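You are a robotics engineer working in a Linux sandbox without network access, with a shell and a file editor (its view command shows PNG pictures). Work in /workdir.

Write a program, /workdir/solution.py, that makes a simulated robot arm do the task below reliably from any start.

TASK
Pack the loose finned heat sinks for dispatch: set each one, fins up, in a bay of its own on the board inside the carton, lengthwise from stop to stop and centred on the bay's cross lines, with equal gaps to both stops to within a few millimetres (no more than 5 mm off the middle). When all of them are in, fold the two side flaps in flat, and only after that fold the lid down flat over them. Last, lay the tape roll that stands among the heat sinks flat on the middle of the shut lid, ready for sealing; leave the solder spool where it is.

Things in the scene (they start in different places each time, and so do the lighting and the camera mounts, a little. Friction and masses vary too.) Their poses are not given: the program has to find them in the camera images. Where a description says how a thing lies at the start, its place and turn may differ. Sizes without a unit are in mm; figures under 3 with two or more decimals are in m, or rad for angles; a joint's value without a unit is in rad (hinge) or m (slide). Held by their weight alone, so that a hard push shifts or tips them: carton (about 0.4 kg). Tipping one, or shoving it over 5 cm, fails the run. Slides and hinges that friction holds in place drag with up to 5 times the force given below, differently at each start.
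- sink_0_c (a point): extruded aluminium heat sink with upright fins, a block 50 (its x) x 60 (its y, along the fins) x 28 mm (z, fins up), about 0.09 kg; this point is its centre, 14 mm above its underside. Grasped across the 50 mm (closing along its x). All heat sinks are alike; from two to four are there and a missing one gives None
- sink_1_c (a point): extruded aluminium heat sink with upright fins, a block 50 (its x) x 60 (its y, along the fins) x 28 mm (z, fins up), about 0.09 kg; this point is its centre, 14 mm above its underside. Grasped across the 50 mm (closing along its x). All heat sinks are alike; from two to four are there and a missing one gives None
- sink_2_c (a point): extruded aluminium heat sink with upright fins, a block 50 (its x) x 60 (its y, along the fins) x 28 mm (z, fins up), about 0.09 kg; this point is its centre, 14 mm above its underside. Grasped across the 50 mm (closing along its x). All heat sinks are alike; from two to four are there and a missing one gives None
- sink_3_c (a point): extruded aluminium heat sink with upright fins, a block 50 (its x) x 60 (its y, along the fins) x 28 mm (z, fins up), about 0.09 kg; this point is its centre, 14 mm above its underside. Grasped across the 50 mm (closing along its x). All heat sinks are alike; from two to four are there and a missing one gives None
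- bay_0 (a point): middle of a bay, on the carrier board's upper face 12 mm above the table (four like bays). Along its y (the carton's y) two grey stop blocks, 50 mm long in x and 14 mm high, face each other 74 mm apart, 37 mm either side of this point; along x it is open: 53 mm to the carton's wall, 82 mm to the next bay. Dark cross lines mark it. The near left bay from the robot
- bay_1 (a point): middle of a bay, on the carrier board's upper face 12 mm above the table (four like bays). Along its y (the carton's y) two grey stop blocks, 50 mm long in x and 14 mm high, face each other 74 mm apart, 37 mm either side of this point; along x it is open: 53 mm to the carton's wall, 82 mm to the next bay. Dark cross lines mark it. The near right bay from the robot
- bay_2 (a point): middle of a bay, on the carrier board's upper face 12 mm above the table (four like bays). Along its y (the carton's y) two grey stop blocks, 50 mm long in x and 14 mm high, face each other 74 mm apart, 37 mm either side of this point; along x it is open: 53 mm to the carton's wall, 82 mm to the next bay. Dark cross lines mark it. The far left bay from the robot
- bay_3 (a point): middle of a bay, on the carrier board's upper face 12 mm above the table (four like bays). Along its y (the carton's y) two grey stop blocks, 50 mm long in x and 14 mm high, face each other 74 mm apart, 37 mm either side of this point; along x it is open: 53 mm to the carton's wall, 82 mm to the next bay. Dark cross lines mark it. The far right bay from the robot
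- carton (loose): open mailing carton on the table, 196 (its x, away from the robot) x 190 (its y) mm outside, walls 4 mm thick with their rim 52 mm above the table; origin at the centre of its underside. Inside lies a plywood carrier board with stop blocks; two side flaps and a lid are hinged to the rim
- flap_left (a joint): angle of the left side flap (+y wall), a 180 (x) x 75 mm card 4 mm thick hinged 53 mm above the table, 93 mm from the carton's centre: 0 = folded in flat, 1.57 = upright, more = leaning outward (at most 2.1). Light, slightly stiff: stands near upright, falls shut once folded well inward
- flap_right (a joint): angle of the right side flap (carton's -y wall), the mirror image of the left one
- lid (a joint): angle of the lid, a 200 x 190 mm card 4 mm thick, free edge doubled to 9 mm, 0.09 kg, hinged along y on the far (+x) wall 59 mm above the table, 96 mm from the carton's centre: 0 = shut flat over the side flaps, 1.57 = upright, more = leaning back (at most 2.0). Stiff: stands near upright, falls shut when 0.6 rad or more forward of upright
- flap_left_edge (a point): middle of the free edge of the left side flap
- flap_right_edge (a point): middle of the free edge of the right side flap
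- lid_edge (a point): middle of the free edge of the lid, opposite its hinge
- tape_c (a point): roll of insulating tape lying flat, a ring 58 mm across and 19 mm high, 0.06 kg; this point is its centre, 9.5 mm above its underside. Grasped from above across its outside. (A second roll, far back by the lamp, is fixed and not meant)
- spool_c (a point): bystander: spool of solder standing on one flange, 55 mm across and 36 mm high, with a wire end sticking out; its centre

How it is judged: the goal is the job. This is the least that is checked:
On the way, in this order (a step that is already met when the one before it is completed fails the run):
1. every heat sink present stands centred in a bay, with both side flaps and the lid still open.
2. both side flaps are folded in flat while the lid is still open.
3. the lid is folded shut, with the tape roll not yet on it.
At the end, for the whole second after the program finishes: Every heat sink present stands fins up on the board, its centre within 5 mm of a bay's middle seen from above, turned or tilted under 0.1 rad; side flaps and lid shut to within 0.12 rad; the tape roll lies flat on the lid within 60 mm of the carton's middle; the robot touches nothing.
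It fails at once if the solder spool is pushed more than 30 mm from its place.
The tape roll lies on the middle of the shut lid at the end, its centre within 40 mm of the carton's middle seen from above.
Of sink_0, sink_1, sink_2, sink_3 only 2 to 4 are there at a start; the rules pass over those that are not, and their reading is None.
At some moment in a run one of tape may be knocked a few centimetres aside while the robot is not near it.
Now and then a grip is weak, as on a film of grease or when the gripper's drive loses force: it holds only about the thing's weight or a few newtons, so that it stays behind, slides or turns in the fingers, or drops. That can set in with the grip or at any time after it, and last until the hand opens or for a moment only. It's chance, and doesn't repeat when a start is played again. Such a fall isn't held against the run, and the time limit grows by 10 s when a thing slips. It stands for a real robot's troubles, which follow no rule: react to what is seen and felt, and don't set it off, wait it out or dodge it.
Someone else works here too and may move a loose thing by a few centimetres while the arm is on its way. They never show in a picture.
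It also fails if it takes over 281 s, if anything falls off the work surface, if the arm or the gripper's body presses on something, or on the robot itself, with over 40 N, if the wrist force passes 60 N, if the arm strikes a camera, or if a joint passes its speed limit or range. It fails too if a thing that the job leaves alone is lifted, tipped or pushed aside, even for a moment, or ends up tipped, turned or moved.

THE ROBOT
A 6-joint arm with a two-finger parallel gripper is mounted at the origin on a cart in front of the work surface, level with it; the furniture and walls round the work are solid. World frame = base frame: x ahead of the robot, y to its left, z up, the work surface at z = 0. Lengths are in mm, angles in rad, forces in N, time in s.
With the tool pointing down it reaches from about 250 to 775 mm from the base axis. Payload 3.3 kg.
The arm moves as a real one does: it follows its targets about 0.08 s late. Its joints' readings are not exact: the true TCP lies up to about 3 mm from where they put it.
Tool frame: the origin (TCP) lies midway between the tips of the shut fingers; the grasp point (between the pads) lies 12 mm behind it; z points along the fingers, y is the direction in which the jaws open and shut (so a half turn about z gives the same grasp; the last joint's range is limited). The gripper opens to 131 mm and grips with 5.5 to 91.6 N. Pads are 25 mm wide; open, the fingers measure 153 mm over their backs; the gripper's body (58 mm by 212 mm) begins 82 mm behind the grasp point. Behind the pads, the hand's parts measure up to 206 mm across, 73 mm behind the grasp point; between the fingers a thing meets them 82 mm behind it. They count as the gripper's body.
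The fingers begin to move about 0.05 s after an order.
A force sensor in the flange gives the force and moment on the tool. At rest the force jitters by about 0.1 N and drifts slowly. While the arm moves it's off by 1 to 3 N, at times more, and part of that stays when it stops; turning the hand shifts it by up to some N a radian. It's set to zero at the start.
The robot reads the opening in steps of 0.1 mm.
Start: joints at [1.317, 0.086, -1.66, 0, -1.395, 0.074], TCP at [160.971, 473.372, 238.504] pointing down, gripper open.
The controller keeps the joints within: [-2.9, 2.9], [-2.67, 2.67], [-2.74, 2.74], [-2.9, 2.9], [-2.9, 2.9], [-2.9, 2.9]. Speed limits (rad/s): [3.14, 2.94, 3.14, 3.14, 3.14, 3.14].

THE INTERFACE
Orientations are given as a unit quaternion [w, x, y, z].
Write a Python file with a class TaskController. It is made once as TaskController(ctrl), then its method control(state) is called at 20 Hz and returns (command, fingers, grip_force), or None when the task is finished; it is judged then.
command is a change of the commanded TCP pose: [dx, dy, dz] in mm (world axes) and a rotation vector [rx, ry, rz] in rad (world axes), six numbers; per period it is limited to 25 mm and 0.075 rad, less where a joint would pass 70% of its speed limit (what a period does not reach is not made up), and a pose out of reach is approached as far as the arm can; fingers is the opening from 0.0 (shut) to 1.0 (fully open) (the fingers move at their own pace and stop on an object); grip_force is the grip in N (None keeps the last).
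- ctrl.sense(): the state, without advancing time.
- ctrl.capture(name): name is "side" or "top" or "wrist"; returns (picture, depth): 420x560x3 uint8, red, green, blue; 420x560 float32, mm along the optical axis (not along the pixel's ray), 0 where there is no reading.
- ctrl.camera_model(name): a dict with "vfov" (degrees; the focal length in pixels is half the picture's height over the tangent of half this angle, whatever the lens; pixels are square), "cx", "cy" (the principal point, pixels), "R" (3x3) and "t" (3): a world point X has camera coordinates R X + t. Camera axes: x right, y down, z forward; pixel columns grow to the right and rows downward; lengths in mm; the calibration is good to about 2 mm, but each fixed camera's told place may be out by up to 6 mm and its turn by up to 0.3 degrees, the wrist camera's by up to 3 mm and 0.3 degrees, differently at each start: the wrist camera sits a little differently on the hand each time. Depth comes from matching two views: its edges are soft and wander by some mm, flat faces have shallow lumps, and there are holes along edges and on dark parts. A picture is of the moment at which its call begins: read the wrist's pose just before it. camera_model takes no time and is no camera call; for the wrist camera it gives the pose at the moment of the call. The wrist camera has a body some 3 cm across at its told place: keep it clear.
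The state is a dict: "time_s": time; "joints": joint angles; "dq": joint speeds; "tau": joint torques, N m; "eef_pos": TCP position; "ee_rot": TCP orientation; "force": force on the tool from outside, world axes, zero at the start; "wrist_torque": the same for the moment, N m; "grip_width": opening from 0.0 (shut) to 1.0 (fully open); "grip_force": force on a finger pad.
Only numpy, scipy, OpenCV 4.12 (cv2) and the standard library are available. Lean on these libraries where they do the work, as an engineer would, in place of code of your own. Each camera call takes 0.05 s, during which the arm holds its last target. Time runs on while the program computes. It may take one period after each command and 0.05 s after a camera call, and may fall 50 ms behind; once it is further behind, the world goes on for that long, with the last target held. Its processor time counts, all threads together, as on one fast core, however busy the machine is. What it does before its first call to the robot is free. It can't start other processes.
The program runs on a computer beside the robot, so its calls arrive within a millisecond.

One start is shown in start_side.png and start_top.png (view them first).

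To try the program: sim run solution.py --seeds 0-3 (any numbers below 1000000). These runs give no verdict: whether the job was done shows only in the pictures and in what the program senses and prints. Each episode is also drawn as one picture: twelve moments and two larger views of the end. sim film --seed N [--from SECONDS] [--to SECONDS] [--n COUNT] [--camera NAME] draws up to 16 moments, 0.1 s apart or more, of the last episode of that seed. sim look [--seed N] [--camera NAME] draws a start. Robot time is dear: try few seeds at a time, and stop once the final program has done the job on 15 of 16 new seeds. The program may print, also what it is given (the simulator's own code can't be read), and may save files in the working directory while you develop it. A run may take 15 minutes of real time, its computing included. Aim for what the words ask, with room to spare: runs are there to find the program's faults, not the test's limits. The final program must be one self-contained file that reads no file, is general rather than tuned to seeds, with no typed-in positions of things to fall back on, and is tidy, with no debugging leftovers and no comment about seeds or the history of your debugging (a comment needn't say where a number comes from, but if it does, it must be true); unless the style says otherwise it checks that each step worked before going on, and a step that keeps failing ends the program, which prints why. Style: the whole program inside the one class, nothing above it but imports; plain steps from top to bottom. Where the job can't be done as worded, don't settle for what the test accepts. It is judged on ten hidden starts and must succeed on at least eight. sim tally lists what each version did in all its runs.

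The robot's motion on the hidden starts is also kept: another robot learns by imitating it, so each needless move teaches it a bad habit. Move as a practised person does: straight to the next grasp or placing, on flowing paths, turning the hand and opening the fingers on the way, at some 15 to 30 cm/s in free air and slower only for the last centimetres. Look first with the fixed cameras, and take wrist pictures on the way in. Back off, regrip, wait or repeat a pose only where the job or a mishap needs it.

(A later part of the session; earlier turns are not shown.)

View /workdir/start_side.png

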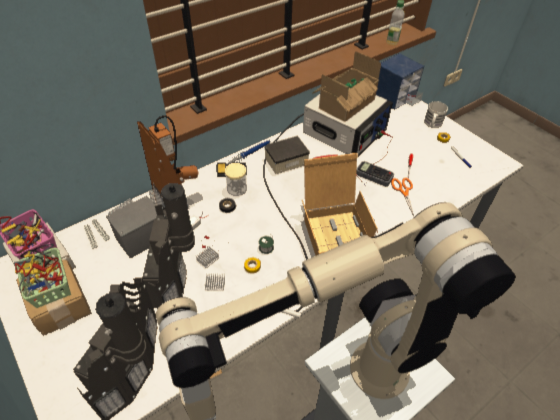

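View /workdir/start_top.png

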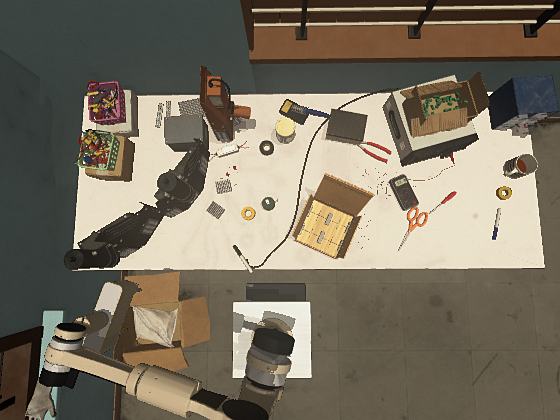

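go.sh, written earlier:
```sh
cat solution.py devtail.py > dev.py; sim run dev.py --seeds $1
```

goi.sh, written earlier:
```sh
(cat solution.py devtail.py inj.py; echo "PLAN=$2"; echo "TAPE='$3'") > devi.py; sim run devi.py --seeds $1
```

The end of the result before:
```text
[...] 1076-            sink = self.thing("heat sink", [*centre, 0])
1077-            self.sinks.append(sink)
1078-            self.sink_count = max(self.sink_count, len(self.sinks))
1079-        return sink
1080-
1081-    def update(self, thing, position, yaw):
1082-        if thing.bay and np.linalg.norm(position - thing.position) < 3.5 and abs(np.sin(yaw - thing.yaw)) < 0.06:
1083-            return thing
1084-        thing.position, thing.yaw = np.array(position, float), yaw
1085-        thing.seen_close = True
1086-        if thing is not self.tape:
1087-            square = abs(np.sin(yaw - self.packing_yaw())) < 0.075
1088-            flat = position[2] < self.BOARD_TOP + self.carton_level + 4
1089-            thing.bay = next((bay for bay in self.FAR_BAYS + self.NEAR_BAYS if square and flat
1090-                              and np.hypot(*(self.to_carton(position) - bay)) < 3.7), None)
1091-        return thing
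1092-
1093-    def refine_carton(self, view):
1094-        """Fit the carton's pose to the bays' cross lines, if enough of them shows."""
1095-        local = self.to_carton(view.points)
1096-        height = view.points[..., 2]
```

```bash
cd /workdir && cat -n solution.py | sed -n 1,620p
```

```bash
cd /workdir && cat -n solution.py | sed -n '620,$p'
```

```bash
cd /workdir && cat devtail.py go.sh goi.sh inj.py ed.py replay.py rp5.py; sim tally
```

```text
     1	from collections import deque
     2	from contextlib import suppress
     3	from functools import reduce
     4	from itertools import product
     5	from types import SimpleNamespace
     6	
     7	import cv2
     8	import numpy as np
     9	from scipy.signal import fftconvolve
    10	from scipy.spatial.transform import Rotation
    11	
    12	
    13	class TaskController:
    14	    """Packs the heat sinks, folds the flaps and the lid, and lays the tape roll on top.
    15	
    16	    Lengths are in mm. A hand pose is [x, y, z, yaw, tilt, lean]: the hand points down, its
    17	    camera on the side that yaw points to; tilt swings it along the jaws' line and lean about
    18	    that line. A thing's yaw is the heading of its long side. The steps are generators that
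    19	    yield one command per period.
    20	    """
    21	
    22	    class Mishap(Exception):
    23	        """A step went wrong and may be tried again."""
    24	
    25	    class Failure(Exception):
    26	        """The job cannot go on."""
    27	
    28	    # The things, with places in the carton's own frame.
    29	    SINK_WIDTH, SINK_LENGTH, SINK_HEIGHT = 50.0, 60.0, 28.0
    30	    FIN_PITCH = 7.3
    31	    TAPE_WIDTH, TAPE_HEIGHT = 58.0, 19.0
    32	    BOARD_TOP, STOP_TOP, RIM, LID_TOP = 12.0, 26.0, 52.0, 62.0
    33	    FAR_BAYS = ((41.0, -45.0), (41.0, 45.0))
    34	    NEAR_BAYS = ((-41.0, -45.0), (-41.0, 45.0))
    35	    # Card: outward direction, hinge distance, hinge height, length, half width.
    36	    CARDS = {"left flap": ((0, 1), 93.0, 53.0, 75.0, 90.0),
    37	             "right flap": ((0, -1), 93.0, 53.0, 75.0, 90.0),
    38	             "lid": ((1, 0), 96.0, 59.0, 200.0, 95.0)}
    39	
    40	    # The robot and its way of moving.
    41	    PERIOD, REACH, FULL_OPENING, GRIP = 0.05, 775.0, 131.0, 18.0
    42	    FAST, MEDIUM, SLOW, TURN_RATE = 270.0, 170.0, 70.0, 1.3
    43	    BLEND = np.hanning(10)[1:-1] / np.hanning(10).sum()
    44	    WRIST_HEIGHT, WRIST_OFFSET = 348.0, 37.0
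    45	    JAW_PLAY = 18.0
    46	    OVER_FLAPS = 165.0
    47	    MAX_MISHAPS = 6
    48	
    49	    def __init__(self, ctrl):
    50	        cv2.setNumThreads(1)
    51	        self.ctrl = ctrl
    52	        self.steps = self.run()
    53	
    54	    def control(self, state):
    55	        self.state = state
    56	        return next(self.steps, None)
    57	
    58	    # ------------------------------------------------------------------ the job
    59	
    60	    def run(self):
    61	        try:
    62	            self.start()
    63	            self.survey()
    64	            yield from self.pack_sinks()
    65	            yield from self.fold_flaps()
    66	            yield from self.fold_lid()
    67	            yield from self.lay_tape()
    68	            print("Done: heat sinks packed, carton shut, tape roll on the lid.")
    69	        except (self.Failure, self.Mishap) as reason:
    70	            print(f"Stopped: {reason}")
    71	
    72	    def start(self):
    73	        """Take up the present pose and measure how far sideways the wrist camera sits off."""
    74	        self.sent_position = np.array(self.state["eef_pos"], float)
    75	        self.sent_rotation = self.hand_rotation(self.state)
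    76	        heading = self.sent_rotation.apply([1, 0, 0])
    77	        self.goal = np.array([*self.sent_position, np.arctan2(heading[1], heading[0]), 0, 0])
    78	        self.trail = deque([self.goal] * len(self.BLEND), len(self.BLEND))
    79	        self.targets = deque([self.goal] * 3, 3)
    80	        self.opening = self.FULL_OPENING
    81	        self.held_width = None
    82	        self.rest_force = None
    83	        self.camera_offset = 0.0
    84	        self.mishaps = 0
    85	        self.aim = {bay: np.zeros(2) for bay in self.FAR_BAYS + self.NEAR_BAYS}
    86	
    87	        x, y, z = self.picture("wrist").in_hand
    88	        pads = (abs(x) < 9) & (z > -42) & (z < -14) & (abs(abs(y) - self.opening / 2) < 7)
    89	        if min(np.sum(pads & (y > 0)), np.sum(pads & (y < 0))) < 20:
    90	            raise self.Failure("the wrist camera does not show the finger pads")
    91	        self.camera_offset = (np.median(y[pads & (y > 0)]) + np.median(y[pads & (y < 0)])) / 2
    92	
    93	    def survey(self):
    94	        """Find everything roughly with the top camera."""
    95	        view = self.top_view()
    96	        self.locate_carton(view)
    97	        self.map_bench(view)
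    98	        self.sinks = self.find_sinks(view)
    99	        self.tape = self.find_tape(view)
   100	        self.sink_count = len(self.sinks)
   101	        if not self.sinks or self.tape is None:
   102	            raise self.Failure("the heat sinks or the tape roll are not to be seen")
   103	
   104	    def pack_sinks(self):
   105	        while True:
   106	            loose = [sink for sink in self.sinks if sink.bay is None]
   107	            try:
   108	                if loose:
   109	                    yield from self.pack_one(loose)
   110	                elif len(self.sinks) < self.sink_count:
   111	                    yield from self.search(lambda: len(self.sinks) >= self.sink_count, "a heat sink")
   112	                else:
   113	                    self.add_sinks(self.find_sinks(self.top_view()))
   114	                    if all(sink.bay for sink in self.sinks):
   115	                        return
   116	            except self.Mishap as mishap:
   117	                yield from self.recover(mishap)
   118	
   119	    def pack_one(self, loose):
   120	        """Take a heat sink astray in the carton first, else the one easiest to get at.
   121	
   122	        One that needs a leaning hand goes ahead once the near bays are due, so that it has the
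   123	        choice of both.
   124	        """
   125	        def effort(sink):
   126	            grasp = self.choose_grasp(sink)
   127	            leaning = abs(grasp.pose[5]) > 0.2 and grasp.room > 8 and self.next_bay(0) in self.NEAR_BAYS
   128	            return grasp.cost + self.distance(grasp.pose) / 300 - 20 * leaning
   129	
   130	        sink = min([sink for sink in loose if self.over_carton(sink.position)] or loose, key=effort)
   131	        grasp = yield from self.pick(sink)
   132	        bay = self.next_bay(grasp.pose[5])
   133	        if grasp.direct and bay:
   134	            yield from self.set_in_bay(bay, grasp)
   135	        else:
   136	            yield from self.set_in_the_open(sink, grasp)
   137	
   138	    def next_bay(self, lean, held=None):
   139	        """A free bay for a hand with this lean, or None. Far bays are used only if needed, and first."""
   140	        others = [sink for sink in self.sinks if sink is not held]
   141	        near = [bay for bay in self.NEAR_BAYS if all(sink.bay != bay for sink in others)]
   142	        far = [bay for bay in self.FAR_BAYS if all(sink.bay != bay for sink in others)]
   143	        waiting = self.sink_count - sum(sink.bay is not None for sink in others)
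   144	        strays = [self.to_carton(sink.position) for sink in others if sink.bay is None]
   145	        for bay in far + near if waiting > len(near) else near + far:
   146	            clear_of_flap = abs(lean) < 0.2 or (abs(lean) < 0.5 and lean * bay[1] > 0)
   147	            if clear_of_flap and all(abs(stray - bay).max() > 70 for stray in strays):
   148	                return bay
   149	        return None
   150	
   151	    def pick(self, thing):
   152	        """Reach for a heat sink or the tape roll, looking on the way in, and lift it."""
   153	        grasp = self.choose_grasp(thing)
   154	        self.opening = grasp.width + self.JAW_PLAY
   155	        route = self.plan_route(self.above(grasp.pose, 115), thing)
   156	        yield from self.follow(route, until=lambda: not thing.seen_close and self.in_view(thing.position))
   157	        if self.distance(route[-1]) > 1:
   158	            self.look()
   159	            grasp = self.choose_grasp(thing, grasp)
   160	            yield from self.follow(self.plan_route(self.above(grasp.pose, 115), thing))
   161	
   162	        yield from self.move(self.above(grasp.pose, 70), self.MEDIUM)
   163	        self.look()
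   164	        for _ in range(4):
   165	            earlier, grasp = grasp, self.choose_grasp(thing, grasp)
   166	            self.opening = grasp.width + self.JAW_PLAY
   167	            if not self.near(grasp.pose, earlier.pose, 15):
   168	                yield from self.follow(self.plan_route(self.above(grasp.pose, 55), thing))
   169	            yield from self.move(self.above(grasp.pose, 32), self.MEDIUM)
   170	            yield from self.wait(2)
   171	            if not any(seen is thing for seen in self.look()):
   172	                yield from self.look_again_for(thing)
   173	            latest = self.choose_grasp(thing, grasp)
   174	            if self.near(self.above(latest.pose, 32), self.goal, 6):
   175	                break
   176	        else:
   177	            raise self.Mishap(f"the {thing.name} keeps moving")
   178	        grasp = latest
   179	        if grasp.room < 3:
   180	            raise self.Mishap(f"there is no room for the hand at the {thing.name}")
   181	
   182	        yield from self.lower(self.above(grasp.pose, 24), grasp.pose, self.SLOW)
   183	        yield from self.close_on(grasp.width, thing.name)
   184	        self.forget(thing)
   185	        if self.over_carton(grasp.pose) and not self.lid_shut():
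   186	            yield from self.move(self.at_height(self.OVER_FLAPS), self.MEDIUM)
   187	        else:
   188	            yield from self.move(self.above(grasp.pose, 60), self.MEDIUM)
   189	        return grasp
   190	
   191	    def look_again_for(self, thing):
   192	        """Take a wider look for a thing that the last picture did not show whole."""
   193	        yield from self.move(self.at_height(self.OVER_FLAPS if self.over_carton(self.goal) else 120))
   194	        self.opening = self.FULL_OPENING
   195	        yield from self.settle()
   196	        if any(seen is thing for seen in self.look()):
   197	            return
   198	        if thing is not self.tape and not thing.seen_close:
   199	            self.sink_count -= 1
   200	        self.forget(thing)
   201	        raise self.Mishap(f"the {thing.name} is not where it was seen")
   202	
   203	    def forget(self, thing):
   204	        self.low_points = self.low_points_beside(thing)
   205	        self.sinks = [sink for sink in self.sinks if sink is not thing]
   206	        if thing is self.tape:
   207	            self.tape = None
   208	
   209	    def set_in_bay(self, bay, grasp):
   210	        """Carry the held heat sink over the flap and set it down, seeing it and the bay at once."""
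   211	        hold = SimpleNamespace(centre=np.array([0.0, 0.0, -2.0]), pitch=-grasp.pose[5], roll=0.0)
   212	        pose = self.bay_pose(bay, hold)
   213	        route = self.plan_route(self.at_height(self.OVER_FLAPS + 10, pose))
   214	        yield from self.follow(route, until=lambda: self.bay_in_view(bay))
   215	
   216	        hold = self.sight_bay(hold)
   217	        pose = self.bay_pose(bay, hold)
   218	        yield from self.follow(self.plan_route(self.at_height(self.OVER_FLAPS + 10, pose)))
   219	        yield from self.move(self.at_height(115, pose))
   220	        yield from self.move(self.at_height(75, pose), self.MEDIUM)
   221	
   222	        hold = self.sight_bay(hold)
   223	        earlier, pose = pose, self.bay_pose(bay, hold)
   224	        if not self.near(pose, earlier, 15):
   225	            yield from self.move(self.at_height(75, pose), self.MEDIUM)
   226	        if not self.carton_seen_close:
   227	            raise self.Failure("the bays' cross lines are not to be seen")
   228	
   229	        yield from self.lower(pose + [0, 0, 28, 0, 0, 0], pose)
   230	        yield from self.release()
   231	        yield from self.move(self.above(pose, 30), self.MEDIUM)
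   232	        yield from self.move(self.at_height(self.OVER_FLAPS, self.above(pose, 110)))
   233	        for _ in range(2):
   234	            seen = [sink for sink in self.look() if abs(self.to_carton(sink.position) - bay).max() < 8]
   235	            if seen and seen[0].bay:
   236	                return
   237	            yield from self.wait(5)
   238	        if seen:
   239	            self.aim[bay] -= 0.6 * (self.to_carton(seen[0].position) - bay)
   240	        raise self.Mishap("the heat sink does not stand centred in its bay")
   241	
   242	    def sight_bay(self, hold):
   243	        """Update the carton's pose, and return the heat sink's in the hand, from one wrist picture."""
   244	        view = self.picture("wrist")
   245	        self.refine_carton(view)
   246	        return self.measure_hold(view, hold.pitch) or hold
   247	
   248	    def bay_pose(self, bay, hold):
   249	        """The hand pose that stands the held heat sink in a bay.
   250	
   251	        Over a far bay the hand's body would meet the lid, so the hand tilts towards the robot
   252	        and sets the sink on its near edge; the sink lies down as the fingers open, sliding back a
   253	        little, which is allowed for.
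   254	        """
   255	        lean = np.clip(-hold.pitch, *((-0.2, 0.5) if bay[1] > 0 else (-0.5, 0.2)))
   256	        for tilt in np.arange(0, 0.5, 0.02):
   257	            pose = np.array([0, 0, 0, self.packing_yaw(), tilt, lean])
   258	            hand = self.rotation(pose)
   259	            sink = hand * Rotation.from_euler("XY", [hold.roll, -hold.pitch])
   260	            to_edge = sink.apply([0, self.SINK_WIDTH / 2, self.SINK_HEIGHT / 2])
   261	            gap = 1.2 + self.SINK_LENGTH / 2 * abs(np.sin(hold.pitch + lean))
   262	            x, y = bay + self.aim[bay] + [10 * (tilt + hold.roll) - self.SINK_WIDTH / 2, 0]
   263	            edge = self.from_carton([x, y, self.BOARD_TOP + gap])
   264	            pose[:3] = edge - to_edge - hand.apply(hold.centre)
   265	            if self.clearance([pose], self.card_points("lid"))[0] > 7:
   266	                break
   267	        return pose
   268	
   269	    def set_in_the_open(self, sink, grasp):
   270	        """Move a hemmed-in heat sink to the nearest spot where it can be grasped squarely."""
   271	        obstacles = self.obstacles()
   272	        across = sink.yaw - grasp.pose[3]
   273	        for distance, turn, heading in product(range(40, 400, 30), (0, 0.8, -0.8), range(12)):
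   274	            spot = sink.position[:2] + distance * self.direction(heading * np.pi / 6)
   275	            if not self.bare_table(spot) or np.hypot(*spot) > self.REACH - 70:
   276	                continue
   277	            pose = grasp.pose + [*(spot - sink.position[:2]), 1.5 - sink.position[2], turn, 0, 0]
   278	            square = np.array([*spot, 12, pose[3] + across, 0, 0])
   279	            if (self.wrist_allows(pose) and np.hypot(*(obstacles[:, :2] - spot).T).min() > 60
< truncated lines 280-374 >
...of pressing on it.
   375	        flat = 4 + 0.028 * radius
   376	        self.rest_force = self.state["force"][2]
   377	        with suppress(self.Mishap):
   378	            yield from self.move(pose(half_thickness - radius, flat), self.MEDIUM)
   379	            yield from self.move(pose(half_thickness - radius - 18, flat), self.SLOW)
   380	        self.rest_force = None
   381	
   382	    def lay_tape(self):
   383	        while not self.tape_in_place():
   384	            try:
   385	                if self.tape is None:
   386	                    yield from self.search(lambda: self.tape is not None, "the tape roll")
   387	                    continue
   388	                grasp = yield from self.pick(self.tape)
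   389	                yield from self.set_on_lid(grasp)
   390	                if not self.tape_in_place():
   391	                    raise self.Mishap("the tape roll does not lie on the middle of the lid")
   392	            except self.Mishap as mishap:
   393	                yield from self.recover(mishap)
   394	
   395	    def set_on_lid(self, grasp):
   396	        self.locate_shut_carton(self.top_view(frames=1))
   397	        pose = grasp.pose.copy()
   398	        pose[:3] = self.from_carton([0, 0, self.LID_TOP + grasp.height + 1])
   399	        if not self.wrist_allows(pose):
   400	            pose[3] = np.clip(pose[3], *self.yaw_range(pose))
   401	        yield from self.follow(self.plan_route(pose + [0, 0, 45, 0, 0, 0]))
   402	        yield from self.lower(pose + [0, 0, 20, 0, 0, 0], pose)
   403	        yield from self.release()
   404	        yield from self.move(self.above(pose, 80), self.MEDIUM)
   405	        yield from self.settle()
   406	        self.look()
   407	
   408	    def tape_in_place(self):
   409	        return (self.tape is not None and self.tape.seen_close
   410	                and np.hypot(*self.to_carton(self.tape.position)) < 20)
   411	
   412	    # ------------------------------------------------------------------ grasps and routes
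   413	
   414	    def choose_grasp(self, thing, earlier=None):
   415	        """The grasp with room for the hand that takes the least moving and turning.
   416	
   417	        A heat sink goes directly to its bay only from a grasp across its width, with a lean that a
   418	        free bay allows; the other grasps serve to bring a hemmed-in one into the open.
   419	        """
   420	        turn_from = self.goal[3] if earlier is None else earlier.pose[3]
   421	        if thing is self.tape:
   422	            kinds = [(turn_from + turn, self.TAPE_WIDTH) for turn in np.arange(-8, 9) * np.pi / 8]
   423	        else:
   424	            kinds = [(thing.yaw + quarter * np.pi / 2, (self.SINK_WIDTH, self.SINK_LENGTH)[quarter % 2])
   425	                     for quarter in range(-6, 7)]
   426	        obstacles = self.obstacles(without=thing)
   427	        obstacles = obstacles[np.hypot(*(obstacles[:, :2] - thing.position[:2]).T) < 140 + 0.7 * obstacles[:, 2]]
   428	        stances = [(0, lean) for lean in (0, 0.17, -0.17, 0.3, -0.3, 0.42, -0.42, 0.6, -0.6)]
   429	        if thing is not self.tape and self.over_carton(thing.position):
   430	            stances = [(tilt, 0) for tilt in (0, 0.12, -0.12, 0.24, -0.24, 0.36, -0.36)]
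   431	
   432	        has_bay = {lean: self.next_bay(lean, thing) is not None for _, lean in stances}
   433	        grasps = []
   434	        for (tilt, lean), (yaw, width), higher in product(stances, kinds, (0, 5)):
   435	            height = higher + (6 + 8 * abs(lean) if thing is self.tape else 12 + 10 * abs(tilt))
   436	            pose = np.array([*thing.position + [0, 0, height], yaw, tilt, lean])
   437	            direct = thing is self.tape or (width == self.SINK_WIDTH and has_bay[lean])
   438	            turning = abs(yaw - turn_from) + (thing is not self.tape) * abs(yaw - self.packing_yaw())
   439	            cost = turning + 5 * abs(lean) + 5 * abs(tilt) + 10 * (not direct) + 0.3 * higher
   440	            if earlier is not None:
   441	                cost += 3 * abs(pose - earlier.pose)[3:].sum()
   442	            grasps.append(SimpleNamespace(pose=pose, height=height, width=width, direct=direct, cost=cost))
   443	
   444	        best = None
   445	        for grasp in sorted(grasps, key=lambda grasp: grasp.cost):
   446	            if best and grasp.cost >= best.cost:
   447	                break
   448	            if not self.wrist_allows(grasp.pose):
   449	                continue
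   450	            grasp.room = self.clearance([grasp.pose], obstacles, grasp.width + self.JAW_PLAY)[0]
   451	            grasp.cost += 0.25 * max(0, 14 - grasp.room) + 6 * max(0, 4 - grasp.room)
   452	            if not best or grasp.cost < best.cost:
   453	                best = grasp
   454	        return best
   455	
   456	    def plan_route(self, end, target=None):
   457	        """Waypoints to a pose: straight if that is clear, else by the best single bend."""
   458	        start = self.goal
   459	        obstacles = self.obstacles(without=target)
   460	        low, high = np.minimum(start, end), np.maximum(start, end)
   461	        obstacles = obstacles[(obstacles[:, 2] > low[2] - 40)
   462	                              & np.all(abs(obstacles[:, :2] - (low + high)[:2] / 2)
   463	                                       < (high - low)[:2] / 2 + 140 + 0.4 * obstacles[:, 2:], axis=1)]
   464	        wanted = min(20, self.clearance([start, end], obstacles).min() - 2)
   465	        span = end - start
   466	        sideways = self.direction(np.arctan2(span[1], span[0]) + np.pi / 2)
   467	
   468	        bends = []
   469	        for share, aside, rise, turned in product((0.15, 0.4, 0.65, 0.85), (0, 50, -50, 110, -110, 180, -180),
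   470	                                                  (0, 40), (None, 0, 1)):
   471	            bend = start + share * span
   472	            bend[:2] += aside * sideways
   473	            bend[2] = high[2] + rise
   474	            if turned is not None:
   475	                bend[3:] = start[3:] + turned * span[3:]
   476	            if 280 < np.hypot(*bend[:2]) < self.REACH - 30:
   477	                bends.append(bend)
   478	        bends.sort(key=lambda bend: self.duration(bend - start) + self.duration(end - bend))
   479	        bends = np.array([start + span / 2, *bends])
   480	        paths = np.hstack([np.linspace(start, bends, 10, axis=1), np.linspace(bends, end, 10, axis=1)])
   481	
   482	        # Try the quickest path left; the points that block it rule out others at little cost.
   483	        room = np.full(len(paths), np.inf)
   484	        for _ in range(8):
   485	            best = np.argmax(np.minimum(room, wanted))
   486	            gaps = self.gaps(paths[best], obstacles)
   487	            if gaps.min(initial=np.inf) >= min(wanted, room[best] - 0.1):
   488	                break
   489	            blockers = obstacles[np.unique(gaps.argmin(axis=1)[gaps.min(axis=1) < wanted])]
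   490	            gaps = self.clearance(paths.reshape(-1, 6), blockers).reshape(len(paths), -1)
   491	            room = np.minimum(room, gaps.min(axis=1))
   492	        return [bends[best], end] if best else [end]
   493	
   494	    def clearance(self, poses, points, opening=None):
   495	        return self.gaps(poses, points, opening).min(axis=1, initial=np.inf)
   496	
   497	    def gaps(self, poses, points, opening=None):
   498	        """The gap from the robot and its load to each point, for each pose; negative inside."""
   499	        poses = np.array(poses)
   500	        jaw = (opening or self.opening) / 2
   501	        frames = self.rotation(poses).as_matrix().astype(np.float32)
   502	        offsets = (points[None] - poses[:, None, :3]).astype(np.float32)
   503	        x, y, down = np.moveaxis(offsets @ frames, -1, 0)
   504	        y = abs(y)
   505	        # Each part reaches upward without end, so the way down to the pose is covered too.
   506	        parts = [(abs(x) - 12.5, y - jaw - 11, down),
   507	                 (abs(x) - 29, y - jaw - 38, down + 85),
   508	                 (abs(x) - 29, y - 106, down + 94),
   509	                 (abs(x - 60) - 35, y - 32, down + 165),
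   510	                 (np.hypot(x, y) - 45, down + 200)]
   511	        if self.held_width and opening is None:
   512	            parts.append((abs(x) - 30, y - 30, down - 14))
   513	
   514	        # The wrist's housing and the forearm stick out to the left of the hand.
   515	        to_wrist = -self.WRIST_HEIGHT * frames[:, :, 2]
   516	        base_angles = self.base_angle((poses[:, :3] + to_wrist).T)
   517	        arm_frames = Rotation.from_euler("z", base_angles).as_matrix().astype(np.float32)
   518	        out, left, up = np.moveaxis((offsets - to_wrist[:, None]) @ arm_frames, -1, 0)
   519	        parts += [(abs(out + 8) - 47, abs(left - 50) - 82, -up - 50),
   520	                  (abs(out + 150) - 150, abs(left - 53) - 29, -up - 45)]
   521	
   522	        # Only the top camera sees the tallest things, and less exactly.
   523	        doubt = 12 * (points[:, 2] > 265)
   524	        return reduce(np.minimum, (reduce(np.maximum, part) for part in parts)) - doubt
   525	
   526	    def obstacles(self, without=None):
   527	        """Points on everything the hand must keep off."""
   528	        groups = [self.tall_points, self.low_points_beside(without), self.wall_points(),
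   529	                  *map(self.card_points, self.CARDS)]
   530	        for thing in [*self.sinks, self.tape]:
   531	            if thing is not None and thing is not without:
   532	                groups.append(self.outline(thing))
   533	        return np.vstack(groups)
   534	
   535	    def low_points_beside(self, thing):
   536	        """The low obstacles, less the points that lie on this thing."""
   537	        if thing is None:
   538	            return self.low_points
   539	        x, y, _ = Rotation.from_euler("z", -thing.yaw).apply(self.low_points - thing.position).T
   540	        if not thing.seen_close:
   541	            beside = np.hypot(x, y) > 55
   542	        elif thing is self.tape:
   543	            beside = np.hypot(x, y) > self.TAPE_WIDTH / 2 + 4
   544	        else:
   545	            beside = (abs(x) > self.SINK_LENGTH / 2 + 8) | (abs(y) > self.SINK_WIDTH / 2 + 7)
   546	        return self.low_points[beside]
   547	
   548	    def outline(self, thing):
   549	        if thing is self.tape:
   550	            ring = self.direction(np.arange(20) * np.pi / 10).T * self.TAPE_WIDTH / 2
   551	            return thing.position + np.c_[ring, np.full(20, self.TAPE_HEIGHT)]
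   552	        grid = np.array(list(product(np.linspace(-0.5, 0.5, 5), np.linspace(-0.5, 0.5, 5), [1])))
   553	        top = grid * [self.SINK_LENGTH, self.SINK_WIDTH, self.SINK_HEIGHT]
   554	        return thing.position + Rotation.from_euler("z", thing.yaw).apply(top)
   555	
   556	    def wall_points(self):
   557	        """Points on the carton's rim and on the stop blocks."""
   558	        along = np.linspace(-1, 1, 13)
   559	        sides = [np.c_[along, 0 * along + sign] for sign in (1, -1)]
   560	        rim = np.vstack(sides + [side[:, ::-1] for side in sides]) * [95, 92]
   561	        stops = product((-66, -53, -41, -29, -16, 16, 29, 41, 53, 66), (-82, -8, 8, 82), [self.STOP_TOP])
   562	        return self.from_carton(np.vstack([np.c_[rim, np.full(len(rim), self.RIM)], *stops]))
   563	
   564	    def card_points(self, card):
   565	        outward, hinge, hinge_height, length, half_width = self.CARDS[card]
   566	        angle = self.angles[card]
   567	        radius, along = np.meshgrid(np.linspace(0, length, int(length / 12)),
   568	                                    np.linspace(-half_width, half_width, 9))
   569	        radius, along = radius.reshape(-1, 1), along.reshape(-1, 1)
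   570	        spots = (hinge - 2 - radius * np.cos(angle)) * outward + along * outward[::-1]
   571	        return self.from_carton(np.hstack([spots, hinge_height + radius * np.sin(angle)]))
   572	
   573	    def base_angle(self, point):
   574	        return np.arctan2(point[1], point[0]) + np.arcsin(self.WRIST_OFFSET / np.hypot(point[0], point[1]))
   575	
   576	    def yaw_range(self, pose):
   577	        """The yaws that the last joint can give at a place, with some travel to spare."""
   578	        travel = 2.65 - 0.6 * np.hypot(*pose[4:])
   579	        return self.base_angle(pose) - travel, self.base_angle(pose) + travel
   580	
   581	    def wrist_allows(self, pose):
   582	        lowest, highest = self.yaw_range(pose)
   583	        return lowest <= pose[3] <= highest
   584	
   585	    # ------------------------------------------------------------------ motion
   586	
   587	    def tick(self):
   588	        """Send one period of the goal's moving average, which rounds corners and eases stops."""
   589	        self.trail.append(self.goal)
   590	        target = self.BLEND @ np.array(self.trail)
   591	        # Commands that the robot cut short leave a lasting gap; take it up while the hand is slow.
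   592	        if self.duration(target - self.targets[0]) < 0.04 and self.contact_force() < 4:
   593	            gap = self.state["eef_pos"] - self.targets[0][:3]
   594	            twist = (self.hand_rotation(self.state) * self.rotation(self.targets[0]).inv()).as_rotvec()
   595	            if np.linalg.norm(gap) > 6:
   596	                self.sent_position = self.sent_position + 0.25 * gap
   597	            if np.linalg.norm(twist) > 0.04:
   598	                self.sent_rotation = Rotation.from_rotvec(0.25 * twist) * self.sent_rotation
   599	        self.targets.append(target)
   600	
   601	        shift = target[:3] - self.sent_position
   602	        turn = (self.rotation(target) * self.sent_rotation.inv()).as_rotvec()
   603	        shift /= max(1, np.linalg.norm(shift) / 20)
   604	        turn /= max(1, np.linalg.norm(turn) / 0.072)
   605	        self.sent_position = self.sent_position + shift
   606	        self.sent_rotation = Rotation.from_rotvec(turn) * self.sent_rotation
   607	        yield np.r_[shift, turn], self.opening / self.FULL_OPENING, self.GRIP
   608	
   609	        if self.held_width and self.jaw_width() < self.held_width - 10:
   610	            self.opening, self.held_width = self.held_width + self.JAW_PLAY, None
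   611	            self.goal = self.targets[-1] + 2 * (self.targets[-1] - self.targets[-2])
   612	            self.goal[2] = max(self.goal[2], self.targets[-1][2])
   613	            raise self.Mishap("the load slipped out of the fingers")
   614	
   615	    def move(self, pose, speed=FAST, until=lambda: False):
   616	        """Lead the goal straight to a pose, unless `until` comes true first."""
   617	        start = self.goal
   618	        count = max(1, round(self.duration(pose - start, speed) / self.PERIOD))
   619	        for step in range(1, count + 1):
   620	            if until():
```

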